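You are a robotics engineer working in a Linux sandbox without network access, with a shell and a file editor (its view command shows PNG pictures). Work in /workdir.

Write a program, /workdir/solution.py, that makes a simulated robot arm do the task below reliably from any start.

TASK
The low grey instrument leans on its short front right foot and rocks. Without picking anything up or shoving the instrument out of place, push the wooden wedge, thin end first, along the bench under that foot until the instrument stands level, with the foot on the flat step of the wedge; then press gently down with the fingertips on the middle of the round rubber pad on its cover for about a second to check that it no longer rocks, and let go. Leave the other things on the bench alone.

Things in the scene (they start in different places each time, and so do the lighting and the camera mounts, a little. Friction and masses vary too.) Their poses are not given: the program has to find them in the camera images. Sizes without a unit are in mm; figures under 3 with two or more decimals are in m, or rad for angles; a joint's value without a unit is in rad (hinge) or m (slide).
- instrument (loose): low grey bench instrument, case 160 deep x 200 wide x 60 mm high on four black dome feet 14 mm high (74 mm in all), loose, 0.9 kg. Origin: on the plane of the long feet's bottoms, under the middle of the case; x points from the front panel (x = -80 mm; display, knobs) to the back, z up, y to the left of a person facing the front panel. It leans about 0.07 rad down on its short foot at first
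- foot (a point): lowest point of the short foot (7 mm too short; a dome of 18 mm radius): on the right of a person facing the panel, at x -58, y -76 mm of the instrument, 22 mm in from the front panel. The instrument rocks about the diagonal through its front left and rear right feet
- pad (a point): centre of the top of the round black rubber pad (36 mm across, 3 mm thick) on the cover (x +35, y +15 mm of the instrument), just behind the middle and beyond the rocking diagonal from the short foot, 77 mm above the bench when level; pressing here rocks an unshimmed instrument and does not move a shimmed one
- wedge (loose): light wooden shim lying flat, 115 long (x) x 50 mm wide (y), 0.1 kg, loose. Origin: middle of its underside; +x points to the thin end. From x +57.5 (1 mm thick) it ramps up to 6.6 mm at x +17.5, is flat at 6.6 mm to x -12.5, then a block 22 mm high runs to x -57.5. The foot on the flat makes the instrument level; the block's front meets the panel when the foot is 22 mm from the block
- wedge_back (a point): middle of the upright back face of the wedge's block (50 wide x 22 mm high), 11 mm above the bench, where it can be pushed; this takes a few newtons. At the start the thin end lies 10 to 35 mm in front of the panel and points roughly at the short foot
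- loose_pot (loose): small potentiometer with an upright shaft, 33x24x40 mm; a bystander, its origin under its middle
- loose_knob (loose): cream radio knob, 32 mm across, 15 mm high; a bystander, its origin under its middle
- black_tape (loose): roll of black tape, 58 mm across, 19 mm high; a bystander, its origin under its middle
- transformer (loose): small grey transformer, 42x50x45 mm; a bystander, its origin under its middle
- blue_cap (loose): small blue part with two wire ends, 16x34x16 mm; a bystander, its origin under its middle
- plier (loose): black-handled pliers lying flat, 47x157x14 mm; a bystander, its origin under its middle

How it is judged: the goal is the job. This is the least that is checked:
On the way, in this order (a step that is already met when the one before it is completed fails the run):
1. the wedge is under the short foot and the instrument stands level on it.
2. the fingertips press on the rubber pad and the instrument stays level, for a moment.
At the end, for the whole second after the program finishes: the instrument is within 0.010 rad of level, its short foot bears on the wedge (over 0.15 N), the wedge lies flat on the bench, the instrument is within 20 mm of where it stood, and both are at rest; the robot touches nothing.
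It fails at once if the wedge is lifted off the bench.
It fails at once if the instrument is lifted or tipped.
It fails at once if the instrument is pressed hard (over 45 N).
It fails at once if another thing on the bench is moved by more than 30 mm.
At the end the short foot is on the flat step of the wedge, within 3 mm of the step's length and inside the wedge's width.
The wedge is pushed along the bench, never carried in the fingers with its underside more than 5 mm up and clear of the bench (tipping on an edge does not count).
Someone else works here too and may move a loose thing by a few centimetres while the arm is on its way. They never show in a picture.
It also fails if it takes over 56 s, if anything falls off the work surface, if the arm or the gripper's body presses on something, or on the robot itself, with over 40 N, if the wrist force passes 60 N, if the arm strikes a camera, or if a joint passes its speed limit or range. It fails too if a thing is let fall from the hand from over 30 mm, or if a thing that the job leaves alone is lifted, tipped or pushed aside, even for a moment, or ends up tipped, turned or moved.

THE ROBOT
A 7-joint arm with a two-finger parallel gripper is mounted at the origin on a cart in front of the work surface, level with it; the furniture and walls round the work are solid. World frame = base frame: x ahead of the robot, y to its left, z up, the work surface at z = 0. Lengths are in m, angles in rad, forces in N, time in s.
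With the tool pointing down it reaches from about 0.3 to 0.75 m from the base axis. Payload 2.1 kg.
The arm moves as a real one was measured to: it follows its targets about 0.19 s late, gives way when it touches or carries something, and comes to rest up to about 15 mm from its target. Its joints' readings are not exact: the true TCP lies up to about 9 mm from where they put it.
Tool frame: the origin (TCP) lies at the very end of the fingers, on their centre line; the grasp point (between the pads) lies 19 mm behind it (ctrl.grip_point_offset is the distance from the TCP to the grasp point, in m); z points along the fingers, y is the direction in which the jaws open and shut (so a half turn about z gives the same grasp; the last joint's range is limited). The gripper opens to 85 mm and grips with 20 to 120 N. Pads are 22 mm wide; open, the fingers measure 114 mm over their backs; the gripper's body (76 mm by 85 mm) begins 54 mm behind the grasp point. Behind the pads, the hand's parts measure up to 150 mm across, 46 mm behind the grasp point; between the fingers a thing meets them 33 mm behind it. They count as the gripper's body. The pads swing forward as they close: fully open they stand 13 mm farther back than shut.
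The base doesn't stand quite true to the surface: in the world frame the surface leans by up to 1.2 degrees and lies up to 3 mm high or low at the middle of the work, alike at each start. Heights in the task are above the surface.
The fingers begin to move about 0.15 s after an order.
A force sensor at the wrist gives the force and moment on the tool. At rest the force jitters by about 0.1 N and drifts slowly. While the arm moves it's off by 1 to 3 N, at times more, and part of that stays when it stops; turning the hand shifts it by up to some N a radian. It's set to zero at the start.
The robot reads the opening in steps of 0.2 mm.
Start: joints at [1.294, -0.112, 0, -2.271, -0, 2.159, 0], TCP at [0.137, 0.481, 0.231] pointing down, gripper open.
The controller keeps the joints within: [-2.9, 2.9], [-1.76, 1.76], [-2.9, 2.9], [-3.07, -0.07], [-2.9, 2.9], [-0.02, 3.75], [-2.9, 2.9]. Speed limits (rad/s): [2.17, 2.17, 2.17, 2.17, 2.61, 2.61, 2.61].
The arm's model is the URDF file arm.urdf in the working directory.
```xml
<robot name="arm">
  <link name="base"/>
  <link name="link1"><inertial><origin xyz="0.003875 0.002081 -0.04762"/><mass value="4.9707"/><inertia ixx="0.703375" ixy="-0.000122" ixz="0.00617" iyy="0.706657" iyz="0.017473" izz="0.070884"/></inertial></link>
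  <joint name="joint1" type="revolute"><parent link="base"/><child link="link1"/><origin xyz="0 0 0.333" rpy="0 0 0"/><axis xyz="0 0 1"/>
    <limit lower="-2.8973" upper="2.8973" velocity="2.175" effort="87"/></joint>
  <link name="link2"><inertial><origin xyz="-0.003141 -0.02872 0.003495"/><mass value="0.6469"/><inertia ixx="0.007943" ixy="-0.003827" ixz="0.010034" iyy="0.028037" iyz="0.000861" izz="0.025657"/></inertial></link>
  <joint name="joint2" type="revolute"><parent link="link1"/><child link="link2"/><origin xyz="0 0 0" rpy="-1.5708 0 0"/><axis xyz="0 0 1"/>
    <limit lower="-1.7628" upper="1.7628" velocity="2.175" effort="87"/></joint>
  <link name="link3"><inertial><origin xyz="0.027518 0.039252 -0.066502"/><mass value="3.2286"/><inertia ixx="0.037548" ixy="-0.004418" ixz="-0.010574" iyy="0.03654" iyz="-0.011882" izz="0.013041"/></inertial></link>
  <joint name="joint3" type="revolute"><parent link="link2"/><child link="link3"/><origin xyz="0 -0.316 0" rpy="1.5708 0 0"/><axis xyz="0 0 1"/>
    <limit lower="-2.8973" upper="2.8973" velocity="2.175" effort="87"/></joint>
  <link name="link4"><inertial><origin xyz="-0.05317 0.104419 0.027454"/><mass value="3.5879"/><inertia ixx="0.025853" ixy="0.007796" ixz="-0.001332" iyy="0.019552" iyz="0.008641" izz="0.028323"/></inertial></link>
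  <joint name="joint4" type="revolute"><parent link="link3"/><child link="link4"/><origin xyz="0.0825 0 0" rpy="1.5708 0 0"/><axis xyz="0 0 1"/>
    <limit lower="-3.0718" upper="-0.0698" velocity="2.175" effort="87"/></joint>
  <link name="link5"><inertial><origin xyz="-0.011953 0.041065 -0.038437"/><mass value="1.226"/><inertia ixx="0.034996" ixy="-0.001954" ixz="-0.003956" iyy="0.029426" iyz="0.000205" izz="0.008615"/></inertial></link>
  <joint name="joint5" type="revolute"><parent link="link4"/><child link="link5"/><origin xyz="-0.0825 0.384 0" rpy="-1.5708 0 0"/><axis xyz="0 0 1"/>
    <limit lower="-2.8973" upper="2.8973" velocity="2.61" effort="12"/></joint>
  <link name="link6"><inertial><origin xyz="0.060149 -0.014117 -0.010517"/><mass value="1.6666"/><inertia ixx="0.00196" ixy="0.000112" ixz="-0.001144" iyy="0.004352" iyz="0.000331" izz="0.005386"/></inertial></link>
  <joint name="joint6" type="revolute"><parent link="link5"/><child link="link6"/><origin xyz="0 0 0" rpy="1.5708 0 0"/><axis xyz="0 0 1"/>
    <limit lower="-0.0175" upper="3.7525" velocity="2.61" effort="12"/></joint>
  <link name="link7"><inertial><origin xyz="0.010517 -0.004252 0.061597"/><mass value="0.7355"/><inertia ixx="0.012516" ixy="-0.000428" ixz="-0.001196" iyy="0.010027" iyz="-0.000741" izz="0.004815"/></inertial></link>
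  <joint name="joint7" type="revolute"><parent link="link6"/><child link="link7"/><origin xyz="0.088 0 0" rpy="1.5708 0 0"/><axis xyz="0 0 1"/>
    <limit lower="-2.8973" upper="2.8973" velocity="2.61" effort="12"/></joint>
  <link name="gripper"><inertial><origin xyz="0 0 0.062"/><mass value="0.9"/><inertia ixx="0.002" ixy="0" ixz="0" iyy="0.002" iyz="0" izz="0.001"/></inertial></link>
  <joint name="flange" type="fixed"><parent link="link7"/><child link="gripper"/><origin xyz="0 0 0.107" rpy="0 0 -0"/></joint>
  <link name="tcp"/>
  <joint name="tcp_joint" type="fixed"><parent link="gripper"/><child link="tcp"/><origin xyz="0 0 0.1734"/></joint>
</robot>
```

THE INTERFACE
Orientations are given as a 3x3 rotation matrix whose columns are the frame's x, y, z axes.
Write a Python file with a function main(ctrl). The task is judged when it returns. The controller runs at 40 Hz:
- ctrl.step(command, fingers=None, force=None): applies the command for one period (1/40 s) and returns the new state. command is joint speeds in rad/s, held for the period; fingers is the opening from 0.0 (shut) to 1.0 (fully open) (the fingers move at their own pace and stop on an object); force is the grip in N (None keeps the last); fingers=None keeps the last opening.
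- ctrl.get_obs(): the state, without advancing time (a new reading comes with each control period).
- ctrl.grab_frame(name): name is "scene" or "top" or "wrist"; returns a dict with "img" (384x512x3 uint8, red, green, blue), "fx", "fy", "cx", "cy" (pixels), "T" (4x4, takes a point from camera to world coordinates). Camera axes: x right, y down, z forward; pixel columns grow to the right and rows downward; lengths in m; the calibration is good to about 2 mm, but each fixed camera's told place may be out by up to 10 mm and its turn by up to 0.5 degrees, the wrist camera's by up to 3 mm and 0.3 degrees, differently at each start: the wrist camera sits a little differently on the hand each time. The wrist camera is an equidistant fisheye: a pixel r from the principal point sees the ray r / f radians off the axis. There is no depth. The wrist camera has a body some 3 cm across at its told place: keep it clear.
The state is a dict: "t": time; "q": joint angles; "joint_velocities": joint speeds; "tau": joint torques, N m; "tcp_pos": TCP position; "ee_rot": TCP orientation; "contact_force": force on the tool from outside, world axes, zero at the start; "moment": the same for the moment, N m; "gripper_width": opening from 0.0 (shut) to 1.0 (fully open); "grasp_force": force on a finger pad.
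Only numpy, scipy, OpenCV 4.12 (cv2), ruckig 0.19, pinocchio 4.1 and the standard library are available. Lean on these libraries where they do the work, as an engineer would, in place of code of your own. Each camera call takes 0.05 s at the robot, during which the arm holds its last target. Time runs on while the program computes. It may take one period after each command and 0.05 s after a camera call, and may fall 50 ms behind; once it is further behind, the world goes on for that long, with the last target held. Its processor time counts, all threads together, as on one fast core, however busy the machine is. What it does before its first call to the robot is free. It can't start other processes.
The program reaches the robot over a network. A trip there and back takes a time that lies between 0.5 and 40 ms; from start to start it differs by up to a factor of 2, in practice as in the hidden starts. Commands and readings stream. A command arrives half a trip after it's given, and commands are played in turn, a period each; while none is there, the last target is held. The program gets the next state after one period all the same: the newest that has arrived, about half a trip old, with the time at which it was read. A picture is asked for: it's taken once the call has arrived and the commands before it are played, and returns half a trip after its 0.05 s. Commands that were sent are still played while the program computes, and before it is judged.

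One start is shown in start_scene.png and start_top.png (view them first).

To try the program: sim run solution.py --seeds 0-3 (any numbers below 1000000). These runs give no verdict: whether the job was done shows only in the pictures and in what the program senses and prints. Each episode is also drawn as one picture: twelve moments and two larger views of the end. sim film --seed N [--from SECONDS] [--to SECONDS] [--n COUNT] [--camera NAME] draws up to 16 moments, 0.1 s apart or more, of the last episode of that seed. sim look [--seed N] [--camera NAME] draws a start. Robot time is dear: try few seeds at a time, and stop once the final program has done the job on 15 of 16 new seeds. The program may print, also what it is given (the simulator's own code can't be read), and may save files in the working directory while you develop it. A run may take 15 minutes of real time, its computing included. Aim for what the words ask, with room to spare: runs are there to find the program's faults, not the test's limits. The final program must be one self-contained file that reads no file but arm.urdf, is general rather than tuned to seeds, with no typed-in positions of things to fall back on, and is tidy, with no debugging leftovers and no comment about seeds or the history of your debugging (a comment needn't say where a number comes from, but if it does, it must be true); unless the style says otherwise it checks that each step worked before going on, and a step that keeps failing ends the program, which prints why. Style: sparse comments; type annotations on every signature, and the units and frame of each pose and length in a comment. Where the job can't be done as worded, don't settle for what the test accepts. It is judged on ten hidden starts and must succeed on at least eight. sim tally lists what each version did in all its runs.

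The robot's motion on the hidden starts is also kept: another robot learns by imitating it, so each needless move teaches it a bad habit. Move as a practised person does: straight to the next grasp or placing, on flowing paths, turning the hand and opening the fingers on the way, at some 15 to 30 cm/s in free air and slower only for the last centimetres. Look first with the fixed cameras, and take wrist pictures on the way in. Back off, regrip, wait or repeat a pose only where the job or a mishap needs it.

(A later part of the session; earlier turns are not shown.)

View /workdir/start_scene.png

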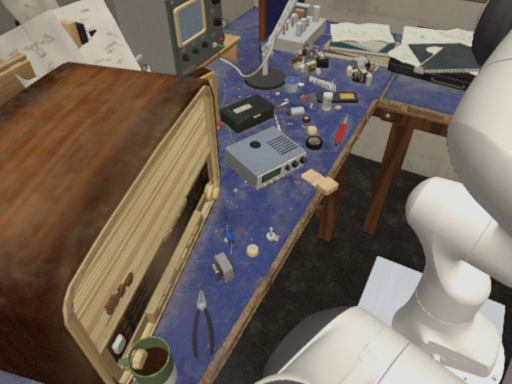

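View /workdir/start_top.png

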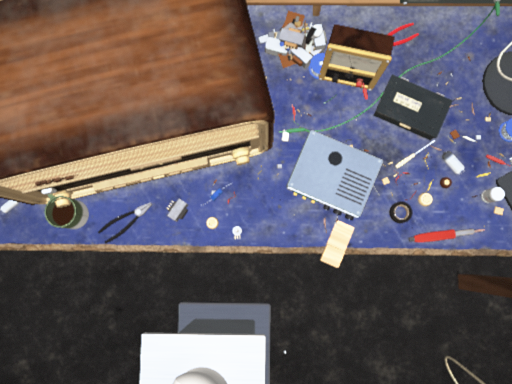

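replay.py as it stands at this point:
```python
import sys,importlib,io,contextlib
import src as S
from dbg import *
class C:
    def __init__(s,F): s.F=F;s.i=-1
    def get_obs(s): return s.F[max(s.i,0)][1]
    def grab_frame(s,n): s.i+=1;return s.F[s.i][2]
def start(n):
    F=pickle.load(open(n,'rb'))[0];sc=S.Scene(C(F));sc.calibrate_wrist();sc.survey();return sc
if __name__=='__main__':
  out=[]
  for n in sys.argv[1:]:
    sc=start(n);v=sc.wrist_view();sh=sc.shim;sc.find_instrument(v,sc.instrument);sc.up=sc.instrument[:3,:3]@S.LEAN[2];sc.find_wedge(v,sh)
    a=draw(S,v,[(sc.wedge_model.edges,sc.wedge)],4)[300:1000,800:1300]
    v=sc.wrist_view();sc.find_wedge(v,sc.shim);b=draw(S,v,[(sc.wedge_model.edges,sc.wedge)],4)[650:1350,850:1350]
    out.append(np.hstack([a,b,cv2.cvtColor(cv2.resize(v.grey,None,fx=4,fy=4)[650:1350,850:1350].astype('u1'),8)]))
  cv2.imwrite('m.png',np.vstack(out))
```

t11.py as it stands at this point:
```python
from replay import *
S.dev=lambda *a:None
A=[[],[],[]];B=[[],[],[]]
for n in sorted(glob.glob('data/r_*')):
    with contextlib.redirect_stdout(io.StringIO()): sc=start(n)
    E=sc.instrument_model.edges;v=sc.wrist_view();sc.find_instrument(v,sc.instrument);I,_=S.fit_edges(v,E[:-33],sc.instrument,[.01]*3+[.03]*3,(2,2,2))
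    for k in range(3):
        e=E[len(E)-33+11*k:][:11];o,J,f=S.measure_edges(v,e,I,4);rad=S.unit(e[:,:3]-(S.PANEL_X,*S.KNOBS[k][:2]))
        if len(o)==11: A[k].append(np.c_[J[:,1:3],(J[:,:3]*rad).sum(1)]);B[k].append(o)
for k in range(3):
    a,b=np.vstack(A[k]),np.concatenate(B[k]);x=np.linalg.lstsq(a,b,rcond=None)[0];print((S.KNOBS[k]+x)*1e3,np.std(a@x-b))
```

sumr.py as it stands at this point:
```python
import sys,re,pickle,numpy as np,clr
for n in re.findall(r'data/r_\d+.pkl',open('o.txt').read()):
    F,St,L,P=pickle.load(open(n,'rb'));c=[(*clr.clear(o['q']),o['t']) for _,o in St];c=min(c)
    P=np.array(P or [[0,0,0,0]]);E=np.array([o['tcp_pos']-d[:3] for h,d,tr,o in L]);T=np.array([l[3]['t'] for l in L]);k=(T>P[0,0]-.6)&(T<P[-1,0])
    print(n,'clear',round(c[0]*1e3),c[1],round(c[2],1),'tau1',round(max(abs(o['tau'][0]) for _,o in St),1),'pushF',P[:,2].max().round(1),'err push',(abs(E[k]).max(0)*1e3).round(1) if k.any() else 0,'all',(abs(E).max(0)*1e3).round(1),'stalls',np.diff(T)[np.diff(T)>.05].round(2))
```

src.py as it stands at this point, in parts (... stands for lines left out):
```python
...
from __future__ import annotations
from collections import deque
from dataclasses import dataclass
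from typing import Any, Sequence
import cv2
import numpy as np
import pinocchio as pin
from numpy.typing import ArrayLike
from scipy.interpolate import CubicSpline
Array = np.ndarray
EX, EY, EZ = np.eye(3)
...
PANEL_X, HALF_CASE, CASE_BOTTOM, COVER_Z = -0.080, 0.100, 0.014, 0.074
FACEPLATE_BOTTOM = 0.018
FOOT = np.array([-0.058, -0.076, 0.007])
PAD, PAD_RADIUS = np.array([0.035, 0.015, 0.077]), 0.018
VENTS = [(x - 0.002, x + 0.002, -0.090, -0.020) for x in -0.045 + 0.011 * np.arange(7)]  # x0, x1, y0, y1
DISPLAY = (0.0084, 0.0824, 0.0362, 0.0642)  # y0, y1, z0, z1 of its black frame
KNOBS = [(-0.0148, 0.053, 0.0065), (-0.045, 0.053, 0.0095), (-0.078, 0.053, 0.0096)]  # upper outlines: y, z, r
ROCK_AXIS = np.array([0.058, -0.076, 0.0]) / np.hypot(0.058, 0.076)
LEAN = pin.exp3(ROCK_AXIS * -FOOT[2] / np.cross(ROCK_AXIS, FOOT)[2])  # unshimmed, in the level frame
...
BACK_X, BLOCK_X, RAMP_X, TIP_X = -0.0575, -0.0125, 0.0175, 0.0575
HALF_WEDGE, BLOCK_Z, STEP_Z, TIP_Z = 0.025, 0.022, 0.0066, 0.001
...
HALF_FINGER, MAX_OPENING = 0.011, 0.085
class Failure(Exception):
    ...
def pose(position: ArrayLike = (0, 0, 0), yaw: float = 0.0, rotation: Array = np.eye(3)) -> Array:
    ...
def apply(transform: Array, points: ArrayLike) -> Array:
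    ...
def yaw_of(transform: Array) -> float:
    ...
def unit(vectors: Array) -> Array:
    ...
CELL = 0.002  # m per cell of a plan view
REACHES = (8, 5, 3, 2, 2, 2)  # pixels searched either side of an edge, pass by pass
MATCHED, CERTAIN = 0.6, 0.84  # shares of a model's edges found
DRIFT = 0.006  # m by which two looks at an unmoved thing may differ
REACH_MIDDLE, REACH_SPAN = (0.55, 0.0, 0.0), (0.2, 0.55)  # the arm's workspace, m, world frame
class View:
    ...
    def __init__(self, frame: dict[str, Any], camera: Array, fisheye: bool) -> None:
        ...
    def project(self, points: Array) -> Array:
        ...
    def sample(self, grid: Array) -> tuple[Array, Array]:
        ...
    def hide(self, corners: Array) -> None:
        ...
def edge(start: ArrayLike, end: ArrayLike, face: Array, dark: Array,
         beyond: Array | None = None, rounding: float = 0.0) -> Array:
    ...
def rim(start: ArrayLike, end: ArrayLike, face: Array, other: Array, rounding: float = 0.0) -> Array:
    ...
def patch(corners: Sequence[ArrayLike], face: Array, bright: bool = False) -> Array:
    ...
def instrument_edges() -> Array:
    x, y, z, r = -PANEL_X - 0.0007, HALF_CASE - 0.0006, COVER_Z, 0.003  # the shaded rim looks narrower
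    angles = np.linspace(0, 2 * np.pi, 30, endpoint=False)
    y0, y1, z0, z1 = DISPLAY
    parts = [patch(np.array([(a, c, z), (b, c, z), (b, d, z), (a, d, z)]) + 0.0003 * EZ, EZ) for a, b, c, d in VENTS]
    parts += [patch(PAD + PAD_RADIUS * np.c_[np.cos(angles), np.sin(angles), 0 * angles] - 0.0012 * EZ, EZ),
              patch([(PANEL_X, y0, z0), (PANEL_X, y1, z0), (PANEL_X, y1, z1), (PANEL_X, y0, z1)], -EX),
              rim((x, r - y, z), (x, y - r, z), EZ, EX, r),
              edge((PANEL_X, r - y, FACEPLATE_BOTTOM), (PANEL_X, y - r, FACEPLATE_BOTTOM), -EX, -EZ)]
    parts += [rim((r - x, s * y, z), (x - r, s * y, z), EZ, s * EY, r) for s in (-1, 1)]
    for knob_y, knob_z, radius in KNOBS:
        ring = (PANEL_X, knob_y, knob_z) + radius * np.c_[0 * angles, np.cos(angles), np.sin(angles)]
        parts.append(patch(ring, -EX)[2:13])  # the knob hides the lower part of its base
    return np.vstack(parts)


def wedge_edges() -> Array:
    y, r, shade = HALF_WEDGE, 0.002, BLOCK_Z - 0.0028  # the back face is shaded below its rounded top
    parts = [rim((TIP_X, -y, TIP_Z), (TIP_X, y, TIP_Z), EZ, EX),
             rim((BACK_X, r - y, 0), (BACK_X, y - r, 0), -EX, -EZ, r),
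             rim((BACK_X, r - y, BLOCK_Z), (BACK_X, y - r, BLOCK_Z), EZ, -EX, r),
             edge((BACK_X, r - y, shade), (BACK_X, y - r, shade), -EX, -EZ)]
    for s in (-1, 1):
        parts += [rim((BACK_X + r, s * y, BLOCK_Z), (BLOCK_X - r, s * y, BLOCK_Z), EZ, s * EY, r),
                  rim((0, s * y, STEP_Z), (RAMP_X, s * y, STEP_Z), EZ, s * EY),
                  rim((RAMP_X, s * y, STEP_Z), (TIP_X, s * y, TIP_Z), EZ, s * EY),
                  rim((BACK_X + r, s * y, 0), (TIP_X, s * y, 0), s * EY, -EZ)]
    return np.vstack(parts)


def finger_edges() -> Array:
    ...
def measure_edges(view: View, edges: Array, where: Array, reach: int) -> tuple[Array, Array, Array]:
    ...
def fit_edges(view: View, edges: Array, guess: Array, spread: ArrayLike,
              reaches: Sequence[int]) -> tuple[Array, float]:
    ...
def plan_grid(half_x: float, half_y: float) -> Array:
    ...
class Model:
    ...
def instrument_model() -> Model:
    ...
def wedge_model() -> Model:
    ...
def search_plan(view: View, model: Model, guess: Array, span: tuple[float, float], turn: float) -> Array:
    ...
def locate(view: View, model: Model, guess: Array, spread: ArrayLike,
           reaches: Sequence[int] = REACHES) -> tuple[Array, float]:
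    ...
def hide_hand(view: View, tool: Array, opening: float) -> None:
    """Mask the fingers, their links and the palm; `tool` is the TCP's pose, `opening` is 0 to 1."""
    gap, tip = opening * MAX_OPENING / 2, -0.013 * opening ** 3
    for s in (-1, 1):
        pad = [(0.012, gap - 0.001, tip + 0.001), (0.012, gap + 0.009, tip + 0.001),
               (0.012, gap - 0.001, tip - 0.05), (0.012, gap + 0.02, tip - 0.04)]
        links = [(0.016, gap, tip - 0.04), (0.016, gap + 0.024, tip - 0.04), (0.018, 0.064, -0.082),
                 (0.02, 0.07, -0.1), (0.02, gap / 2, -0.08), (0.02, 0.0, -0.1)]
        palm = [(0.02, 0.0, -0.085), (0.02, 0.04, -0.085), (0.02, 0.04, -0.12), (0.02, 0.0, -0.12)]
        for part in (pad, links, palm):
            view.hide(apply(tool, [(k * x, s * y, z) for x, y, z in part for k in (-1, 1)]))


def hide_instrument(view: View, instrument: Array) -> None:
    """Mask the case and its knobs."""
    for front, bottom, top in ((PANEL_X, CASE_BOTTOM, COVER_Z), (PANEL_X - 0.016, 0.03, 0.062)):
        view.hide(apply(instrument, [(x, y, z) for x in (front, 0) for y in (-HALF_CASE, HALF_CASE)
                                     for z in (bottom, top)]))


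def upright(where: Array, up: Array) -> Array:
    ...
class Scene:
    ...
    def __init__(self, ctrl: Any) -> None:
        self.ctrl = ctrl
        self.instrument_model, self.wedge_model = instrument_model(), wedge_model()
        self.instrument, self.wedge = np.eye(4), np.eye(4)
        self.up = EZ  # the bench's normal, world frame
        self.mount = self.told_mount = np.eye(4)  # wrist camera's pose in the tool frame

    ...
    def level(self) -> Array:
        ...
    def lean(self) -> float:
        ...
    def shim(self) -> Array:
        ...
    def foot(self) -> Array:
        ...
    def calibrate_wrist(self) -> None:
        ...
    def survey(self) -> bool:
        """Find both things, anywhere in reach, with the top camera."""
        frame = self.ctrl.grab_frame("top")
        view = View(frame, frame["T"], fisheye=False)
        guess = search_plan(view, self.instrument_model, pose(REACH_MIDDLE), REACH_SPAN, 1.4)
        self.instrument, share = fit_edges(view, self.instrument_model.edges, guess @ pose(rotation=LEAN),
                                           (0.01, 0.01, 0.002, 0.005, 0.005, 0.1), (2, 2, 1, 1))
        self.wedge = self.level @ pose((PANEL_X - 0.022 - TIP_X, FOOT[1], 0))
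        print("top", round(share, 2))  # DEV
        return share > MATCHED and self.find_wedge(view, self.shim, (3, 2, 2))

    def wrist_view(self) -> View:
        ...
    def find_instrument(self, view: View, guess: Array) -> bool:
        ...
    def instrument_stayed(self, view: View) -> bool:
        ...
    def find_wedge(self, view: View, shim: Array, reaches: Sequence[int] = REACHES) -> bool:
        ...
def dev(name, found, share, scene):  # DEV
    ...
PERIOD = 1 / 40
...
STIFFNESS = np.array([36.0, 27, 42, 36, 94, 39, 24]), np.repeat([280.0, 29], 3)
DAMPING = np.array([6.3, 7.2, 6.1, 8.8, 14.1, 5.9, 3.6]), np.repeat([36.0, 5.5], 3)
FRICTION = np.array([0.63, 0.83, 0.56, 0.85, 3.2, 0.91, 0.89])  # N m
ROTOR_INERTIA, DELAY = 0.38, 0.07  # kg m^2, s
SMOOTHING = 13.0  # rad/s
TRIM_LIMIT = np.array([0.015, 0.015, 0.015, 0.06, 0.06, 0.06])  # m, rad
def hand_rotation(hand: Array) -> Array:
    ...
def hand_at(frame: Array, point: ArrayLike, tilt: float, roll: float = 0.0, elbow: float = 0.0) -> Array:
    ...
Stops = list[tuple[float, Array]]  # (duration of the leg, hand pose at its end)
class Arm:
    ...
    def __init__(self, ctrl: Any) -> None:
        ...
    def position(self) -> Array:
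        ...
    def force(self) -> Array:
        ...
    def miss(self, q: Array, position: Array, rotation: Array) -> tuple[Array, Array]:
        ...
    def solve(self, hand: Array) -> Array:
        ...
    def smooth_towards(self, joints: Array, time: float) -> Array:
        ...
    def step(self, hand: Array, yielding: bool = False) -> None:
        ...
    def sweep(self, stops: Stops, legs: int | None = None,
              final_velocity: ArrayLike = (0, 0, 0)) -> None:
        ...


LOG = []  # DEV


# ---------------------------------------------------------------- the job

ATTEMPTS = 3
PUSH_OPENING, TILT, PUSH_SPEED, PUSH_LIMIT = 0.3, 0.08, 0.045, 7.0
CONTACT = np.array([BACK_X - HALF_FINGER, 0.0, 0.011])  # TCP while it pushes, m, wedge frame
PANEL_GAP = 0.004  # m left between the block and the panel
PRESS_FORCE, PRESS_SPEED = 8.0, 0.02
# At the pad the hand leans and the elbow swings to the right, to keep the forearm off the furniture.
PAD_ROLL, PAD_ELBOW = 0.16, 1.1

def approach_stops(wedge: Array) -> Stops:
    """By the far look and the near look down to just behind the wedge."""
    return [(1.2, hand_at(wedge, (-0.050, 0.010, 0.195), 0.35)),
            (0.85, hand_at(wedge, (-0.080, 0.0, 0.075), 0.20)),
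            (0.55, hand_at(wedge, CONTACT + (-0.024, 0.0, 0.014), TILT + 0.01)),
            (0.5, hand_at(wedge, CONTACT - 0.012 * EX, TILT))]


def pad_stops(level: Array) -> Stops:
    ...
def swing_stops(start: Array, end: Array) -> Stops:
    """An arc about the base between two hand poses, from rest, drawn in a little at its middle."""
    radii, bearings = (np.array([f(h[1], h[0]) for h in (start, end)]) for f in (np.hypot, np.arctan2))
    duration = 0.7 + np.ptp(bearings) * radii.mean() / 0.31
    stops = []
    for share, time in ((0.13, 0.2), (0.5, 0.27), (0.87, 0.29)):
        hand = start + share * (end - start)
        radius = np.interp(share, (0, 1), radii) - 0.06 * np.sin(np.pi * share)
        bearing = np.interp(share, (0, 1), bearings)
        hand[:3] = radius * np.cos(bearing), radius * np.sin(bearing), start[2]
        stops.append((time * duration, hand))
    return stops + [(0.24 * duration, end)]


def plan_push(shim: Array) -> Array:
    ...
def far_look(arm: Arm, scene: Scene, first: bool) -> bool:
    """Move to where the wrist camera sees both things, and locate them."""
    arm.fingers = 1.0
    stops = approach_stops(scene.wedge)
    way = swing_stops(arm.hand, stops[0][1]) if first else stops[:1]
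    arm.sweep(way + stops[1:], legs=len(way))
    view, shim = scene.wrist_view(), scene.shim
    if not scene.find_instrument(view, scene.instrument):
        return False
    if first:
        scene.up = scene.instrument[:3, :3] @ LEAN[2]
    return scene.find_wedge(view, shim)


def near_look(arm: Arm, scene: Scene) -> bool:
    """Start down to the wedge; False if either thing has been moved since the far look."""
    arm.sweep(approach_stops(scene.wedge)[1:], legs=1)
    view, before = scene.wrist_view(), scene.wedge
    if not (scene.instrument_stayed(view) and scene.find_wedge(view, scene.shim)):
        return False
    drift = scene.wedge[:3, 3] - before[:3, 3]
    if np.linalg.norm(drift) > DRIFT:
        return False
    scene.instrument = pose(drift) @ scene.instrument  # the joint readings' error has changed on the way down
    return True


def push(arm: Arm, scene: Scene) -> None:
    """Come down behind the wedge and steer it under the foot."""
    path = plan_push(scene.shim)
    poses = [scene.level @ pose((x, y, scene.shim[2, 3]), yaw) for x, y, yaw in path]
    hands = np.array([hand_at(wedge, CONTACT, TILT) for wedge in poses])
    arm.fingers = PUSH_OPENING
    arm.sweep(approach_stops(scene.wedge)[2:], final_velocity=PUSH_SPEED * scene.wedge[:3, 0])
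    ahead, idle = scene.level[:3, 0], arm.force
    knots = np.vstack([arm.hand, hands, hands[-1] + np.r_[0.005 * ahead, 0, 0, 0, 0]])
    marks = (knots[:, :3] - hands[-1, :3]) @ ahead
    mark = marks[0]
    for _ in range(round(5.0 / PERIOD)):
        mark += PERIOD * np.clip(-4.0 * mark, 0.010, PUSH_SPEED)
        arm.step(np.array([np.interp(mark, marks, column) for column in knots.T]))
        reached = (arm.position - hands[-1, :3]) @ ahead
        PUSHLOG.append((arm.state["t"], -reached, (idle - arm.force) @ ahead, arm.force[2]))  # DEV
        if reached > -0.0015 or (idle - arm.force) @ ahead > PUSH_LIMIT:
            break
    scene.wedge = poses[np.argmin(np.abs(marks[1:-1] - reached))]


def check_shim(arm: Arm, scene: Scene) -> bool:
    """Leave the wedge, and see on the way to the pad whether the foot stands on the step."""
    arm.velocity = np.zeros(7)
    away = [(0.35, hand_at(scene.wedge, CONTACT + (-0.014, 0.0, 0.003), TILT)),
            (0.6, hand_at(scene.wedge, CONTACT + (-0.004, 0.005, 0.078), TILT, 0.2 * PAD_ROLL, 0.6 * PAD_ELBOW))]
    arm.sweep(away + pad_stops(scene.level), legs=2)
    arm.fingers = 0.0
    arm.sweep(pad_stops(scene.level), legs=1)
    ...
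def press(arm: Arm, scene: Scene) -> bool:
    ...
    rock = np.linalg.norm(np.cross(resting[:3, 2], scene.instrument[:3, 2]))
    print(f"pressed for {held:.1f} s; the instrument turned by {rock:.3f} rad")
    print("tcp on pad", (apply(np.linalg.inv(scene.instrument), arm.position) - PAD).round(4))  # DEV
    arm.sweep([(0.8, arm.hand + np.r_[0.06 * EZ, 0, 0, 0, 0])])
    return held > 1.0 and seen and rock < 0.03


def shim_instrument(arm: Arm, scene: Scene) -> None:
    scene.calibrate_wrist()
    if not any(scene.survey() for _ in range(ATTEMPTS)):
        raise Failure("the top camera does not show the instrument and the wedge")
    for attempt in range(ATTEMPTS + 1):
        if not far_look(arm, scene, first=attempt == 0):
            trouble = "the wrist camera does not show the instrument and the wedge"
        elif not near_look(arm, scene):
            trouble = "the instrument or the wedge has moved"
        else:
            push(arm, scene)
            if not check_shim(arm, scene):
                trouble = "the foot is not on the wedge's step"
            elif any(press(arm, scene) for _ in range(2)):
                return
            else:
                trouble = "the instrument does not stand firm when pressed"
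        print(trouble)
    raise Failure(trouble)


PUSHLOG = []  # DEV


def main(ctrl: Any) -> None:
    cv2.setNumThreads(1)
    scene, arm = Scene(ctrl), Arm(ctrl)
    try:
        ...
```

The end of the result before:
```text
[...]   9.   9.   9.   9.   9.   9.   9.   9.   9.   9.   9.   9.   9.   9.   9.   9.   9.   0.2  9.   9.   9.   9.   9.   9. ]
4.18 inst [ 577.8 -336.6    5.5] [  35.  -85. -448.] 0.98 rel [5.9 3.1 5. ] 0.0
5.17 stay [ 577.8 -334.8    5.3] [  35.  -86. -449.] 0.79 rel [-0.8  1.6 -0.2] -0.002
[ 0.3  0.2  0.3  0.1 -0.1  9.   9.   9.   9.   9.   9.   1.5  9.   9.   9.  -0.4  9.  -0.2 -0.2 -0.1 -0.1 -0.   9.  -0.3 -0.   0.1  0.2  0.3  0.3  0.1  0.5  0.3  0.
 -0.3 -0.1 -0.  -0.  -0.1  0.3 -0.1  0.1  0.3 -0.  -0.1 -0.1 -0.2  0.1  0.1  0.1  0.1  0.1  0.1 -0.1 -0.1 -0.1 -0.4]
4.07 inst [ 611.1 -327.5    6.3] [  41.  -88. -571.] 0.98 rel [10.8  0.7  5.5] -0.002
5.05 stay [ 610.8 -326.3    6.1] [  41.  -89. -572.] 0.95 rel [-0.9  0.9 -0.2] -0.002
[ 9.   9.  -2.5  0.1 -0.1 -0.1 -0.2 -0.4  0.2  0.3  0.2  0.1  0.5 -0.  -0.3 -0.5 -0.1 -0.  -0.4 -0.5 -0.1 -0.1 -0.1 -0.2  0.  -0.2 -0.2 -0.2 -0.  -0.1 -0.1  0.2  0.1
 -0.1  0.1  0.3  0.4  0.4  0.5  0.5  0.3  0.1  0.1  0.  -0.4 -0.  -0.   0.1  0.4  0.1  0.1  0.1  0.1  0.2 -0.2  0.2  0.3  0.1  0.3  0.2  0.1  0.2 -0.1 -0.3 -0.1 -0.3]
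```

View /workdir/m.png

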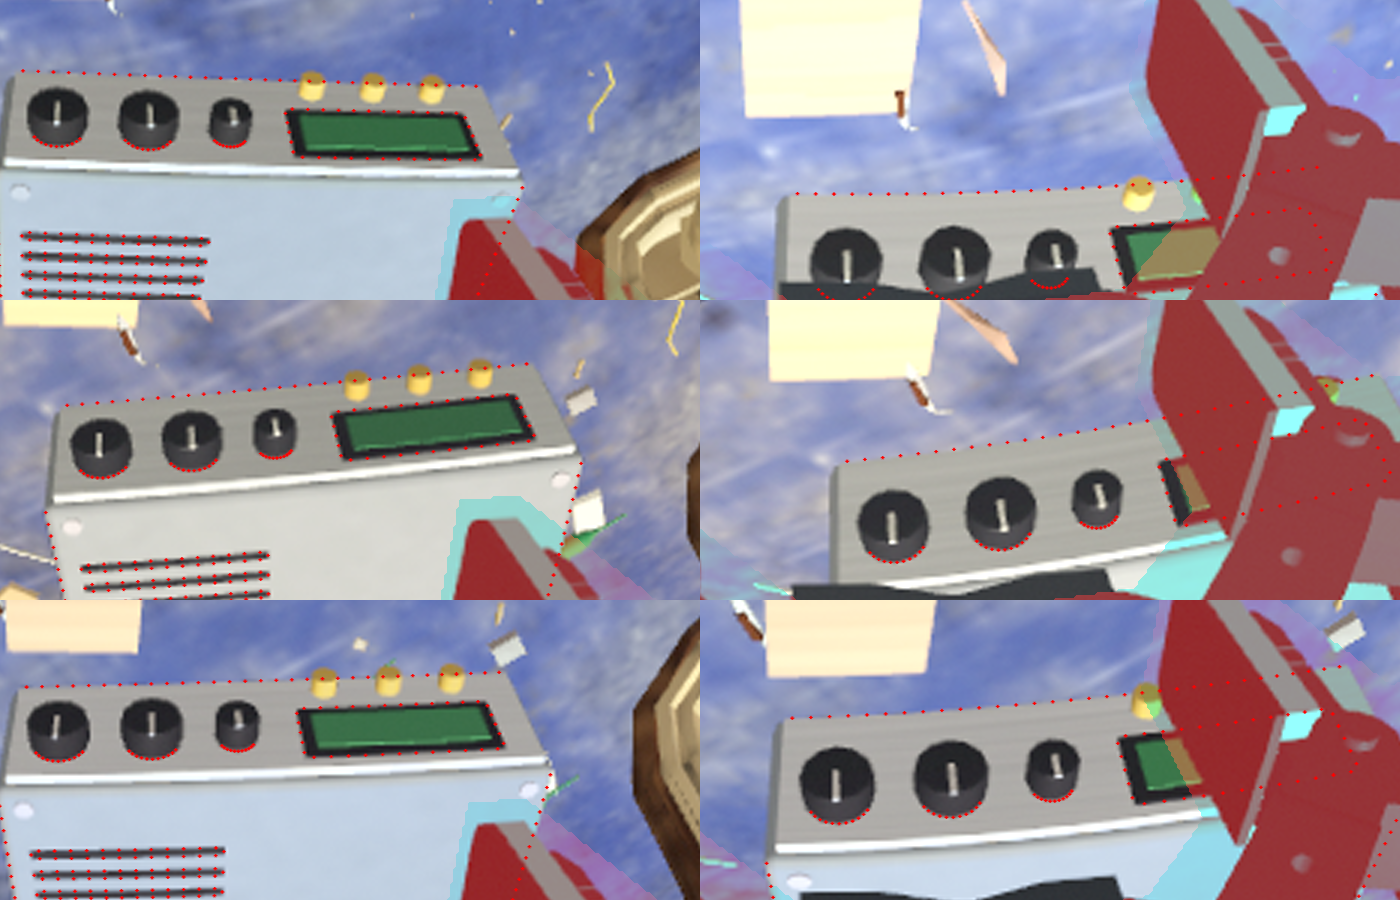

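```bash
cd /workdir; python - <<'E'
import re
s=open('src.py').read()
s=s.replace("palm = [(0.02, 0.0, -0.085), (0.02, 0.04, -0.085),","palm = [(0.02, 0.0, -0.079), (0.02, 0.04, -0.079),")
s=re.sub(r"KNOBS = .*","KNOBS = [(-0.0148, 0.051, 0.0085, 0.012), (-0.045, 0.051, 0.0115, 0.012), (-0.078, 0.051, 0.0115, 0.012)]  # y, z, r, length",s,1)
a=s.index("    for knob_y");b=s.index("    return np.vstack(parts)",a)
s=s[:a]+'''    for knob_y, knob_z, radius, length in KNOBS:  # seen from above: the top of its base, the bottom of its face
        ring = (PANEL_X, knob_y, knob_z) + radius * np.c_[0 * angles, np.cos(angles), np.sin(angles)]
        parts += [patch(ring, -EX)[1:14:2], patch(ring - length * EX, -EX)[16:29:2]]
'''+s[b:]
s=s.replace("(-0.080, 0.0, 0.075), 0.20)","(-0.080, 0.0, 0.080), 0.22)")
open('src.py','w').write(s)
E
cat > t11.py <<'E'
from replay import *
S.dev=lambda *a:None
V=[]
for n in sorted(glob.glob('data/r_*')):
    with contextlib.redirect_stdout(io.StringIO()): sc=start(n)
    E=sc.instrument_model.edges;v=sc.wrist_view();sc.find_instrument(v,sc.instrument);I,_=S.fit_edges(v,E[:-42],sc.instrument,[.01]*3+[.03]*3,(2,2,2));V.append((v,I))
K=np.array(S.KNOBS)
for it in range(5):
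  S.KNOBS=K;E=S.instrument_edges()
  for k in range(3):
    A=[];B=[]
    for v,I in V:
        e=E[len(E)-42+14*k:][:14];o,J,f=S.measure_edges(v,e,I,3);rad=S.unit((e[:,:3]-(0,*K[k][:2]))*(0,1,1))
        if len(o)==14: A.append(np.c_[J[:,1:3],(J[:,:3]*rad).sum(1),-J[:,0]*(np.arange(14)>6)]);B.append(o)
    a,b=np.vstack(A),np.concatenate(B);x=np.linalg.lstsq(a,b,rcond=None)[0];K[k]+=x
    if it==4:print(K[k]*1e3,np.std(a@x-b))
E
python t11.py
```

```text
[-14.83  52.21   7.17  11.15] 0.14538232537247134
[-45.    52.39  10.13  11.22] 0.14838865998948592
[-78.2   52.35  10.3   10.92] 0.1495070172725721
<stdin>:4: DeprecationWarning: 'count' is passed as positional argument
```

```bash
cd /workdir; python - <<'E'
import re
s=open('src.py').read()
def R(a,b):
    global s
    assert a in s,a
    s=s.replace(a,b)
s=re.sub(r"KNOBS = .*","KNOBS = [(-0.0148, 0.0072), (-0.045, 0.0102), (-0.0782, 0.0102)]  # y, radius\nKNOB_Z, KNOB_LENGTH = 0.0523, 0.011",s,count=1)
R("for knob_y, knob_z, radius, length in KNOBS:","for knob_y, radius in KNOBS:");R("knob_y, knob_z) +","knob_y, KNOB_Z) +");R("ring - length * EX","ring - KNOB_LENGTH * EX")
R("(PANEL_X - 0.016, 0.03, 0.062)","(PANEL_X - KNOB_LENGTH - 0.002, 0.038, 0.064)")
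R("radii.mean() / 0.31","radii.mean() / 0.27")
R("[(1.2, hand_at(wedge, (-0.050","[(1.5, hand_at(wedge, (-0.050")
R('''        self.mount = self.told_mount = np.eye(4)''','''        self.untouched = True  # the short foot is still on the bench
        self.mount = self.told_mount = np.eye(4)''')
R('''        self.instrument, share = fit_edges(view, self.instrument_model.edges, guess @ pose(rotation=LEAN),
                                           (0.01, 0.01, 0.002, 0.005, 0.005, 0.1), (2, 2, 1, 1))
        self.wedge = self.level @ pose((PANEL_X - 0.022 - TIP_X, FOOT[1], 0))
        print("top", round(share, 2))  # DEV
        return share > MATCHED and self.find_wedge(view, self.shim, (3, 2, 2))
''','''        found, share = fit_edges(view, self.instrument_model.edges, guess @ pose(rotation=LEAN),
                                 (0.01, 0.01, 0.002, 0.005, 0.005, 0.1), (2, 2, 1, 1))
        print("top", round(share, 2))  # DEV
        if share <= MATCHED:
            return False
        self.instrument = found
        return self.find_wedge(view, pose((PANEL_X - 0.022 - TIP_X, FOOT[1], 0)), (3, 2, 2))
''')
R('''    if not scene.find_instrument(view, scene.instrument):
        return False
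    if first:
''','''    if not scene.find_instrument(view, scene.instrument):
        return False
    if scene.untouched:
''')
a=s.index("def near_look");b=s.index("def push(")
s=s[:a]+'''def near_look(arm: Arm, scene: Scene) -> bool:
    """Start down to the wedge, following it if it has been moved; False if the instrument has been."""
    for _ in range(2):
        arm.sweep(approach_stops(scene.wedge)[1:], legs=1)
        view, before = scene.wrist_view(), scene.wedge
        if not (scene.instrument_stayed(view) and scene.find_wedge(view, scene.shim)):
            return False
        drift = scene.wedge[:3, 3] - before[:3, 3]
        if np.linalg.norm(drift) < DRIFT:
            scene.instrument = pose(drift) @ scene.instrument  # the joint readings' error differs down here
            return True
    return False


def steerable(path: Array) -> bool:
    """Whether a planned push bends gently enough and keeps the wedge under the foot."""
    x, y, yaw = path.T
    aside = (FOOT[1] - y) * np.cos(yaw) - (FOOT[0] - x) * np.sin(yaw)
    under = x + TIP_X > FOOT[0] - 0.006
    return bool(np.abs(np.diff(yaw) / np.diff(x)).max() < MAX_BEND and np.abs(aside[under]).max() < HALF_WEDGE - 0.006)


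def nudge(arm: Arm, scene: Scene, distance: float) -> None:
    """Slide the wedge `distance` (m) to its left, with shut fingertips on the side of its block."""
    def beside(gap: float, height: float) -> Array:
        return hand_at(scene.wedge, (-0.024, -np.sign(distance) * (HALF_WEDGE + 0.008 + gap), height), TILT)

    arm.fingers = 0.0
    travel = abs(distance)
    arm.sweep([(0.7, beside(0.018, 0.045)), (0.6, beside(0.012, 0.014)), (0.4, beside(0.0, 0.013))],
              final_velocity=np.sign(distance) * 0.03 * scene.wedge[:3, 1])
    arm.sweep([(0.3 + travel / 0.03, beside(-travel, 0.013))])
    arm.sweep([(0.5, beside(0.012 - travel, 0.016)), (0.5, beside(0.016 - travel, 0.06))], final_velocity=0.1 * EZ)
    scene.wedge = scene.wedge @ pose((0, distance, 0))


'''+s[b:]
R('''def push(arm: Arm, scene: Scene) -> None:
    """Come down behind the wedge and steer it under the foot."""
    path = plan_push(scene.shim)
''','''def push(arm: Arm, scene: Scene, path: Array) -> None:
    """Come down behind the wedge and steer it along the planned path, under the foot."""
    scene.untouched = False
''')
a=s.index("def shim_instrument");b=s.index("PUSHLOG = []")
s=s[:a]+'''def attempt(arm: Arm, scene: Scene, first: bool) -> str | None:
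    """Do the job from the looks onward; returns what stood in the way, if anything."""
    if not far_look(arm, scene, first):
        if scene.untouched:
            scene.survey()
        return "the wrist camera does not show the instrument and the wedge"
    if not near_look(arm, scene):
        return "things are not where they were a moment ago"
    path = plan_push(scene.shim)
    if not steerable(path):
        x, y, yaw = path[0]
        if x + TIP_X < FOOT[0] - 0.008:
            nudge(arm, scene, FOOT[1] - y - np.tan(yaw) * (path[-1, 0] - x) / 2)
            return "the wedge lay too far to the side to be steered in"
        if abs(scene.foot[1]) > HALF_WEDGE - 0.003:
            raise Failure("the wedge lies under the instrument beside the foot and cannot be pushed back out")
        path[:, 1], path[:, 2] = y + np.tan(yaw) * (path[:, 0] - x), yaw
    push(arm, scene, path)
    if not check_shim(arm, scene):
        return "the foot is not on the wedge's step"
    if not any(press(arm, scene) for _ in range(2)):
        return "the instrument does not stand firm when pressed"
    return None


def shim_instrument(arm: Arm, scene: Scene) -> None:
    scene.calibrate_wrist()
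    if not any(scene.survey() for _ in range(ATTEMPTS)):
        raise Failure("the top camera does not show the instrument and the wedge")
    for count in range(ATTEMPTS):
        trouble = attempt(arm, scene, first=count == 0)
        if trouble is None:
            return
        print(trouble)
        if arm.state["t"] > LAST_START:
            break
    raise Failure(trouble)


'''+s[b:]
R("ATTEMPTS = 3\n","ATTEMPTS, LAST_START = 5, 40.0  # no attempt is begun later than this, s\nMAX_BEND = 12.0  # rad/m that two fingertips can steer\n")
open('src.py','w').write(s)
E
python stress.py
cat > mishap.py <<'E'

_attempt,_plan=attempt,plan_push
_n={'a':0,'p':0}
def attempt(arm,scene,first):
    _n['a']+=1
    if _n['a']==1:
        far_look(arm,scene,True);near_look(arm,scene);old=scene.wedge
        nudge(arm,scene,0.032 if yaw_of(scene.shim)<0 and scene.shim[0,3]<-.168 or yaw_of(scene.shim)>.1 else -0.032);scene.wedge=old
        return 'provoked'
    return _attempt(arm,scene,False)
_push=push
def push(arm,scene,path):
    _n['p']+=1
    _push(arm,scene,path[:-7] if _n['p']==1 else path)
E
cat src.py mishap.py wrap.py > devm.py; sim run devm.py --seeds 5,10 2>&1 | tee o.txt; python sumr.py
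```

```text
315147 | I 0/0 W -155.0 0.97 0/0 0 | stay True missed 0 W -156.6 0.97 0/0 0 | I 2/0 W -70.6 0.74 0/0 0
315328 | I 0/0 W -150.5 0.84 0/0 0 | stay True missed 0 W -151.6 0.86 0/0 0 | I 0/0 W -71.3 0.95 0/0 0
321266 | I 0/0 W -148.1 1.00 0/0 0 | stay True missed 0 W -149.5 0.98 0/0 0 | I 0/0 W -69.6 0.74 0/0 0
329379 | I 0/0 W -159.9 1.00 0/0 0 | stay True missed 2 W -161.5 1.00 0/0 0 | I 0/0 W -69.6 1.00 0/0 0
337669 | I 0/0 W -168.9 0.98 0/0 0 | stay True missed 0 W -170.3 0.95 0/0 0 | I 1/0 W -71.1 0.74 0/0 0
337935 | I 0/0 W -164.8 0.90 0/0 0 | stay True missed 0 W -166.2 0.90 0/0 0 | I 0/0 W -70.2 1.00 0/0 0
340666 | I 0/0 W -157.3 1.00 0/0 0 | stay True missed 0 W -159.5 1.00 0/0 0 | I 0/0 W -69.6 1.00 0/0 0
342360 | I 0/0 W -170.5 1.00 0/0 0 | stay True missed 0 W -171.7 0.98 0/0 0 | I 2/0 W -69.3 0.74 0/0 0
seed 5: ran (34.88 s, 0.32 s of it while the program computed)
  peaks (forces smoothed over 0.04 s; joint_speed as a share of its limit): {'wrist_N': 10.07, 'joint_speed': 0.69}
  printed:
    mount [-0.0021 -0.0009  0.0009] 0.96
    top 0.88
    0.33 wedge [ 418.7 -245.6    0.3] [  -0.   -0. -842.] 1.0 rel [-153.5  -77.2    0. ] -0.126
    4.18 inst [ 596.6 -293.8    5.7] [  48.  -88. -710.] 0.99 rel [12.4  3.2  5.4] 0.006
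    4.18 wedge [ 428.2 -251.9    1.6] [   5.  -28. -842.] 0.97 rel [-155.2  -77.8    0.3] -0.133
    5.16 stay [ 596.4 -292.4    5.4] [  48.  -89. -710.] 0.98 rel [-1.1  0.9 -0.3] -0.002
    5.16 wedge [ 427.7 -250.4    1.2] [   5.  -27. -839.] 0.97 rel [-156.6  -77.    -0. ] -0.131
    provoked
    10.82 inst [ 596.4 -293.6    5.6] [  49.  -88. -709.] 0.99 rel [ 1.1 -0.9  0.3] -0.001
    10.82 wedge [ 407.4 -277.1    1.1] [   2.  -28. -674.] 0.8 rel [-154.4 -110.3    0.1] 0.034
    11.75 stay [ 596.3 -292.9    5.4] [  49.  -88. -709.] 1.0 rel [-0.6  0.5 -0.2] -0.001
    11.75 wedge [ 406.9 -275.8    1.3] [   2.  -28. -670.] 0.9 rel [-155.6 -109.7    0.3] 0.038
    plan [-0.1544 -0.1103  0.0379] [-0.0715 -0.0877  0.0128] bend 17.6
    the wedge lay too far to the side to be steered in
    17.43 inst [ 596.  -294.3    5.5] [  48.  -88. -710.] 0.99 rel [ 1.3 -1.4 -0.3] -0.002
    17.43 wedge [ 433.1 -254.3    1.5] [   6.  -27. -877.] 0.87 rel [-149.8  -75.6    0.3] -0.169
    18.37 stay [ 596.3 -292.5    5.2] [  47.  -89. -711.] 0.98 rel [-1.   1.6 -0.2] -0.002
    18.37 wedge [ 433.1 -252.3    1.3] [   6.  -27. -880.] 0.98 rel [-151.1  -74.1    0.1] -0.172
    plan [-0.1498 -0.0756 -0.172 ] [-0.0715 -0.0786  0.001 ] bend 5.6
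    23.42 inst [ 593.6 -295.2    2.1] [  11.  -47. -714.] 0.81 rel [-0.  -3.7 -3.1] -0.005
    23.42 wedge [ 475.5 -297.8   -0.7] [   1.  -28. -706.] 1.0 rel [-87.7 -79.3  -0.2] 0.008
    foot at x 29.7, y 3.0 mm on the wedge; lean 0.022 rad
    the foot is not on the wedge's step
    25.00 inst [ 594.7 -294.8    4. ] [  13.  -44. -708.] 0.96 rel [0.6 1.  1.9] 0.005
    25.00 wedge [ 476.8 -298.1    1.4] [   1.  -28. -700.] 0.84 rel [-87.4 -79.2  -0.1] 0.008
    25.93 stay [ 595.7 -293.2    4.2] [  13.  -44. -709.] 0.87 rel [-0.3  1.9  0.2] -0.001
    25.93 wedge [ 477.6 -296.5    1.5] [   1.  -28. -700.] 0.85 rel [-87.8 -77.4  -0. ] 0.008
    plan [-0.0874 -0.0792  0.0079] [-0.0715 -0.0792  0.002 ] bend 0.5
    29.97 inst [ 593.6 -295.2    2.1] [   2.  -35. -713.] 0.82 rel [-0.2 -2.8 -2. ] -0.005
    29.97 wedge [ 489.2 -310.    -0.1] [   2.  -28. -717.] 1.0 rel [-69.3 -79.6  -0.2] -0.004
    foot at x 11.3, y 3.6 mm on the wedge; lean 0.008 rad
    32.67 inst [ 592.8 -294.     0.9] [  -0.  -28. -716.] 1.0 rel [-1.4  0.3 -1.1] -0.003
    pressed for 1.0 s; the instrument turned by 0.008 rad
    tcp on pad [0.0071 0.0024 0.0023]
    done: the instrument stands level and firm
    data/r_315147.pkl
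seed 10: ran (28.88 s, 0.22 s of it while the program computed)
  peaks (forces smoothed over 0.04 s; joint_speed as a share of its limit): {'wrist_N': 8.71, 'joint_speed': 0.55}
  printed:
    mount [0.0016 0.0016 0.001 ] 1.0
    top 0.91
    0.32 wedge [ 450.9 -290.6    0.1] [   0.   -0. -548.] 1.0 rel [-158.4  -89.9    0. ] 0.165
    4.47 inst [ 639.7 -337.6    6.4] [  43.  -89. -708.] 0.98 rel [15.2 -2.   6.3] 0.005
    4.47 wedge [ 459.5 -302.4    2.5] [  -8.  -28. -539.] 1.0 rel [-159.9  -90.2    0.3] 0.167
    5.41 stay [ 639.7 -335.9    6.2] [  43.  -89. -708.] 0.96 rel [-1.1  1.3 -0.2] -0.001
    5.41 wedge [ 459.1 -300.5    2.4] [  -8.  -28. -537.] 1.0 rel [-161.4  -89.1    0.3] 0.17
    provoked
    11.07 inst [ 640.  -338.     5.6] [  41.  -91. -707.] 0.98 rel [ 2.  -1.3 -0.9] -0.001
    11.07 wedge [ 482.1 -276.9    1.2] [  -5.  -31. -695.] 0.98 rel [-159.8  -56.     0.2] 0.012
    11.99 stay [ 641.  -335.8    5.7] [  41.  -91. -709.] 0.95 rel [-0.6  2.3  0.2] -0.003
    11.99 wedge [ 482.6 -274.6    1.4] [  -5.  -31. -693.] 0.97 rel [-160.9  -54.     0.5] 0.013
    plan [-0.1598 -0.056   0.0134] [-0.0715 -0.0698 -0.0069] bend 10.7
    17.32 inst [ 637.3 -338.2    2.8] [  10.  -49. -711.] 0.92 rel [-0.9 -4.  -3. ] -0.005
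    17.32 wedge [ 524.9 -332.8    0.3] [   1.  -31. -899.] 1.0 rel [-88.7 -69.2  -0.1] -0.188
    foot at x 31.5, y -0.9 mm on the wedge; lean 0.024 rad
    the foot is not on the wedge's step
    18.91 inst [ 638.9 -336.7    5.3] [  12.  -45. -706.] 0.96 rel [0.3 2.2 2.5] 0.005
    18.91 wedge [ 526.8 -332.3    3. ] [   1.  -31. -895.] 1.0 rel [-88.2 -69.4   0. ] -0.188
    19.84 stay [ 639.2 -334.8    5.6] [  13.  -45. -707.] 0.89 rel [-1.   1.7  0.4] -0.001
    19.84 wedge [ 527.2 -330.6    2.8] [   1.  -31. -891.] 0.97 rel [-89.  -67.9  -0.1] -0.185
    plan [-0.0882 -0.0694 -0.1849] [-0.0715 -0.0712 -0.0323] bend 9.6
    23.95 inst [ 637.3 -338.2    2.7] [  -1.  -35. -712.] 0.93 rel [ 0.4 -3.8 -2.5] -0.005
    23.95 wedge [ 538.  -347.2    0.8] [  -3.  -31. -752.] 1.0 rel [-69.4 -71.6  -0.1] -0.041
    foot at x 11.5, y -3.9 mm on the wedge; lean 0.006 rad
    26.73 inst [ 635.9 -337.3    1.7] [  -5.  -29. -715.] 0.99 rel [-1.7 -0.1 -1. ] -0.003
    pressed for 1.0 s; the instrument turned by 0.007 rad
    tcp on pad [0.0062 0.0028 0.0022]
    done: the instrument stands level and firm
    data/r_329379.pkl
seed 5 drawn, picture: /workdir/pics/film_17_5.png
seed 10 drawn, picture: /workdir/pics/film_17_10.png
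2 run
data/r_315147.pkl clear 55 11 24.4 tau1 2.5 pushF 2.4 err push [16.8  8.3 24.5] all [16.8  8.3 24.5] stalls [0.11 0.08 0.1  0.11 0.11 0.11 0.11 0.1  0.11 0.11 0.11 0.11]
data/r_329379.pkl clear 66 0 17.9 tau1 2.9 pushF 2.5 err push [11.2  4.   5.6] all [11.2  4.  11.7] stalls [0.11 0.11 0.11 0.1  0.11 0.11 0.11 0.11 0.1 ]
```

```bash
cd /workdir; python -c "
import pickle,numpy as np
np.set_printoptions(precision=1,suppress=True,linewidth=190)
F,St,L,P=pickle.load(open('data/r_315147.pkl','rb'))
E=np.array([o['tcp_pos']-d[:3] for h,d,tr,o in L])*1e3;k=abs(E[:,2]).argmax()
for i in range(k-36,k+40,4):print(round(L[i][3]['t'],2),L[i][0][:3]*1e3,E[i],L[i][3]['contact_force'],np.round(St[i][0],1),L[i][3]['q'])
"
```

View /workdir/pics/film_17_5.png

```text
24.17 [ 560.4 -288.4  174.7] [9.8 4.3 0.3] [ 0.9 -1.4  0.3] [-0.5 -1.4  0.2 -0.9  1.   0.7 -0.6] [-1.5  0.6  1.1 -1.9 -0.7  2.3  0.6]
24.27 [ 543.1 -283.3  181.8] [ 6.1  2.9 -2.8] [ 0.7 -0.7  0.1] [-0.5 -1.5  0.3 -0.9  1.4  0.6 -1. ] [-1.5  0.6  1.1 -2.  -0.6  2.4  0.6]
24.37 [ 524.8 -278.1  188.3] [ 2.4  1.6 -5.7] [-0.3 -1.8  1. ] [-0.1 -1.5  0.1 -0.7  1.8  0.5 -1.3] [-1.6  0.4  1.1 -2.1 -0.5  2.5  0.6]
24.47 [ 506.3 -272.8  193.5] [ -0.7   2.9 -10.5] [ 1.6 -0.5 -1.3] [ 1.5 -1.  -1.3 -0.4  1.8  0.3 -1.2] [-1.6  0.3  1.1 -2.2 -0.4  2.5  0.5]
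24.57 [ 488.1 -267.7  197.2] [ -1.3   5.8 -15.2] [ 0.4 -0.8 -0.5] [ 1.5 -0.4 -1.5 -0.4  1.   0.2 -0.6] [-1.6  0.2  1.2 -2.3 -0.3  2.6  0.4]
24.67 [ 470.9 -263.   198.8] [  1.8   8.3 -17.8] [ 0.7  0.2 -1.6] [ 1.5 -0.5 -1.5 -0.6  0.5  0.2 -0.4] [-1.6  0.1  1.1 -2.3 -0.1  2.6  0.3]
24.77 [ 455.5 -258.7  198. ] [  7.7   3.9 -14.3] [ 1.7  0.  -1.7] [ 1.5 -0.4 -1.5 -0.7 -0.   0.2 -0.1] [-1.5 -0.   1.  -2.4  0.   2.7  0.2]
24.87 [ 442.4 -255.2  194.3] [13.9 -1.7 -2.1] [ 1.6 -1.9 -0.1] [ 1.5 -0.2 -1.5 -0.8 -0.9  0.3  0.6] [-1.4 -0.1  0.9 -2.5  0.1  2.7  0.2]
25.05 [ 432.1 -252.4  187.7] [10.8 -4.5 21.5] [0.3 0.6 0.9] [ 1.3  0.5 -1.4 -0.7 -1.8  0.6  1.2] [-1.1 -0.3  0.6 -2.6  0.1  2.7  0.1]
25.15 [ 424.7 -250.5  178.1] [ 3.5 -1.3 24.5] [ 0.9 -1.6  1.9] [ 0.2  0.6 -0.4  0.  -0.7  0.3  0.4] [-1.  -0.3  0.5 -2.6  0.1  2.7  0.1]
25.25 [ 419.8 -249.2  166.2] [-5.7  0.  19.6] [ 0.9 -0.6  1.3] [ 0.3  0.7 -0.4  0.2 -0.4  0.3  0.3] [-0.9 -0.3  0.4 -2.7  0.1  2.8  0.2]
25.35 [ 416.9 -248.4  152.4] [-14.3   1.3   9.7] [ 0.7  0.6 -0.2] [ 0.3  0.6 -0.4  0.2 -0.3  0.2  0.2] [-0.9 -0.3  0.4 -2.7 -0.   2.8  0.2]
25.45 [ 415.4 -247.9  137.3] [-16.8   1.6   1.8] [ 0.4 -0.1 -1. ] [ 0.3  0.5 -0.4  0.2 -0.2  0.1  0.2] [-0.8 -0.3  0.3 -2.7 -0.1  2.8  0.3]
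25.55 [ 414.9 -247.5  121.5] [-14.5   0.6  -2.5] [ 0.8  0.5 -0.3] [ 0.3  0.7 -0.3  0.5 -0.2 -0.1  0.1] [-0.8 -0.2  0.3 -2.7 -0.1  2.9  0.3]
25.65 [ 414.7 -247.   105.6] [-11.6  -0.6  -4.3] [ 1.9 -0.2 -0.5] [ 0.3  0.4 -0.3  0.2 -0.1  0.   0. ] [-0.8 -0.1  0.2 -2.7 -0.1  2.9  0.3]
25.75 [ 414.4 -246.2   90.1] [-7.8 -2.1 -3.4] [0.3 0.1 0.5] [ 0.3  0.4 -0.3  0.1  0.1  0.  -0.1] [-0.7 -0.1  0.2 -2.7 -0.2  2.9  0.3]
25.93 [ 413.5 -244.9   75.7] [-0.4 -4.2 -0.5] [ 0.1 -0.6  0.1] [ 0.1 -0.3 -0.2 -0.4  0.4  0.1 -0.6] [-0.7  0.   0.1 -2.7 -0.2  2.9  0.3]
26.03 [ 412.1 -243.2   62.6] [ 1.5 -3.4 -4.5] [ 0.5 -0.5  0.6] [ 0.2  0.1 -0.1  0.1  0.4 -0.4 -0.3] [-0.7  0.   0.1 -2.6 -0.2  2.9  0.3]
26.13 [ 410.4 -241.2   51. ] [ 2.2 -3.3 -3.5] [0.3 0.4 1.4] [ 0.2  0.2 -0.1  0.1  0.3 -0.2 -0.2] [-0.6  0.1  0.1 -2.6 -0.2  2.9  0.3]
```

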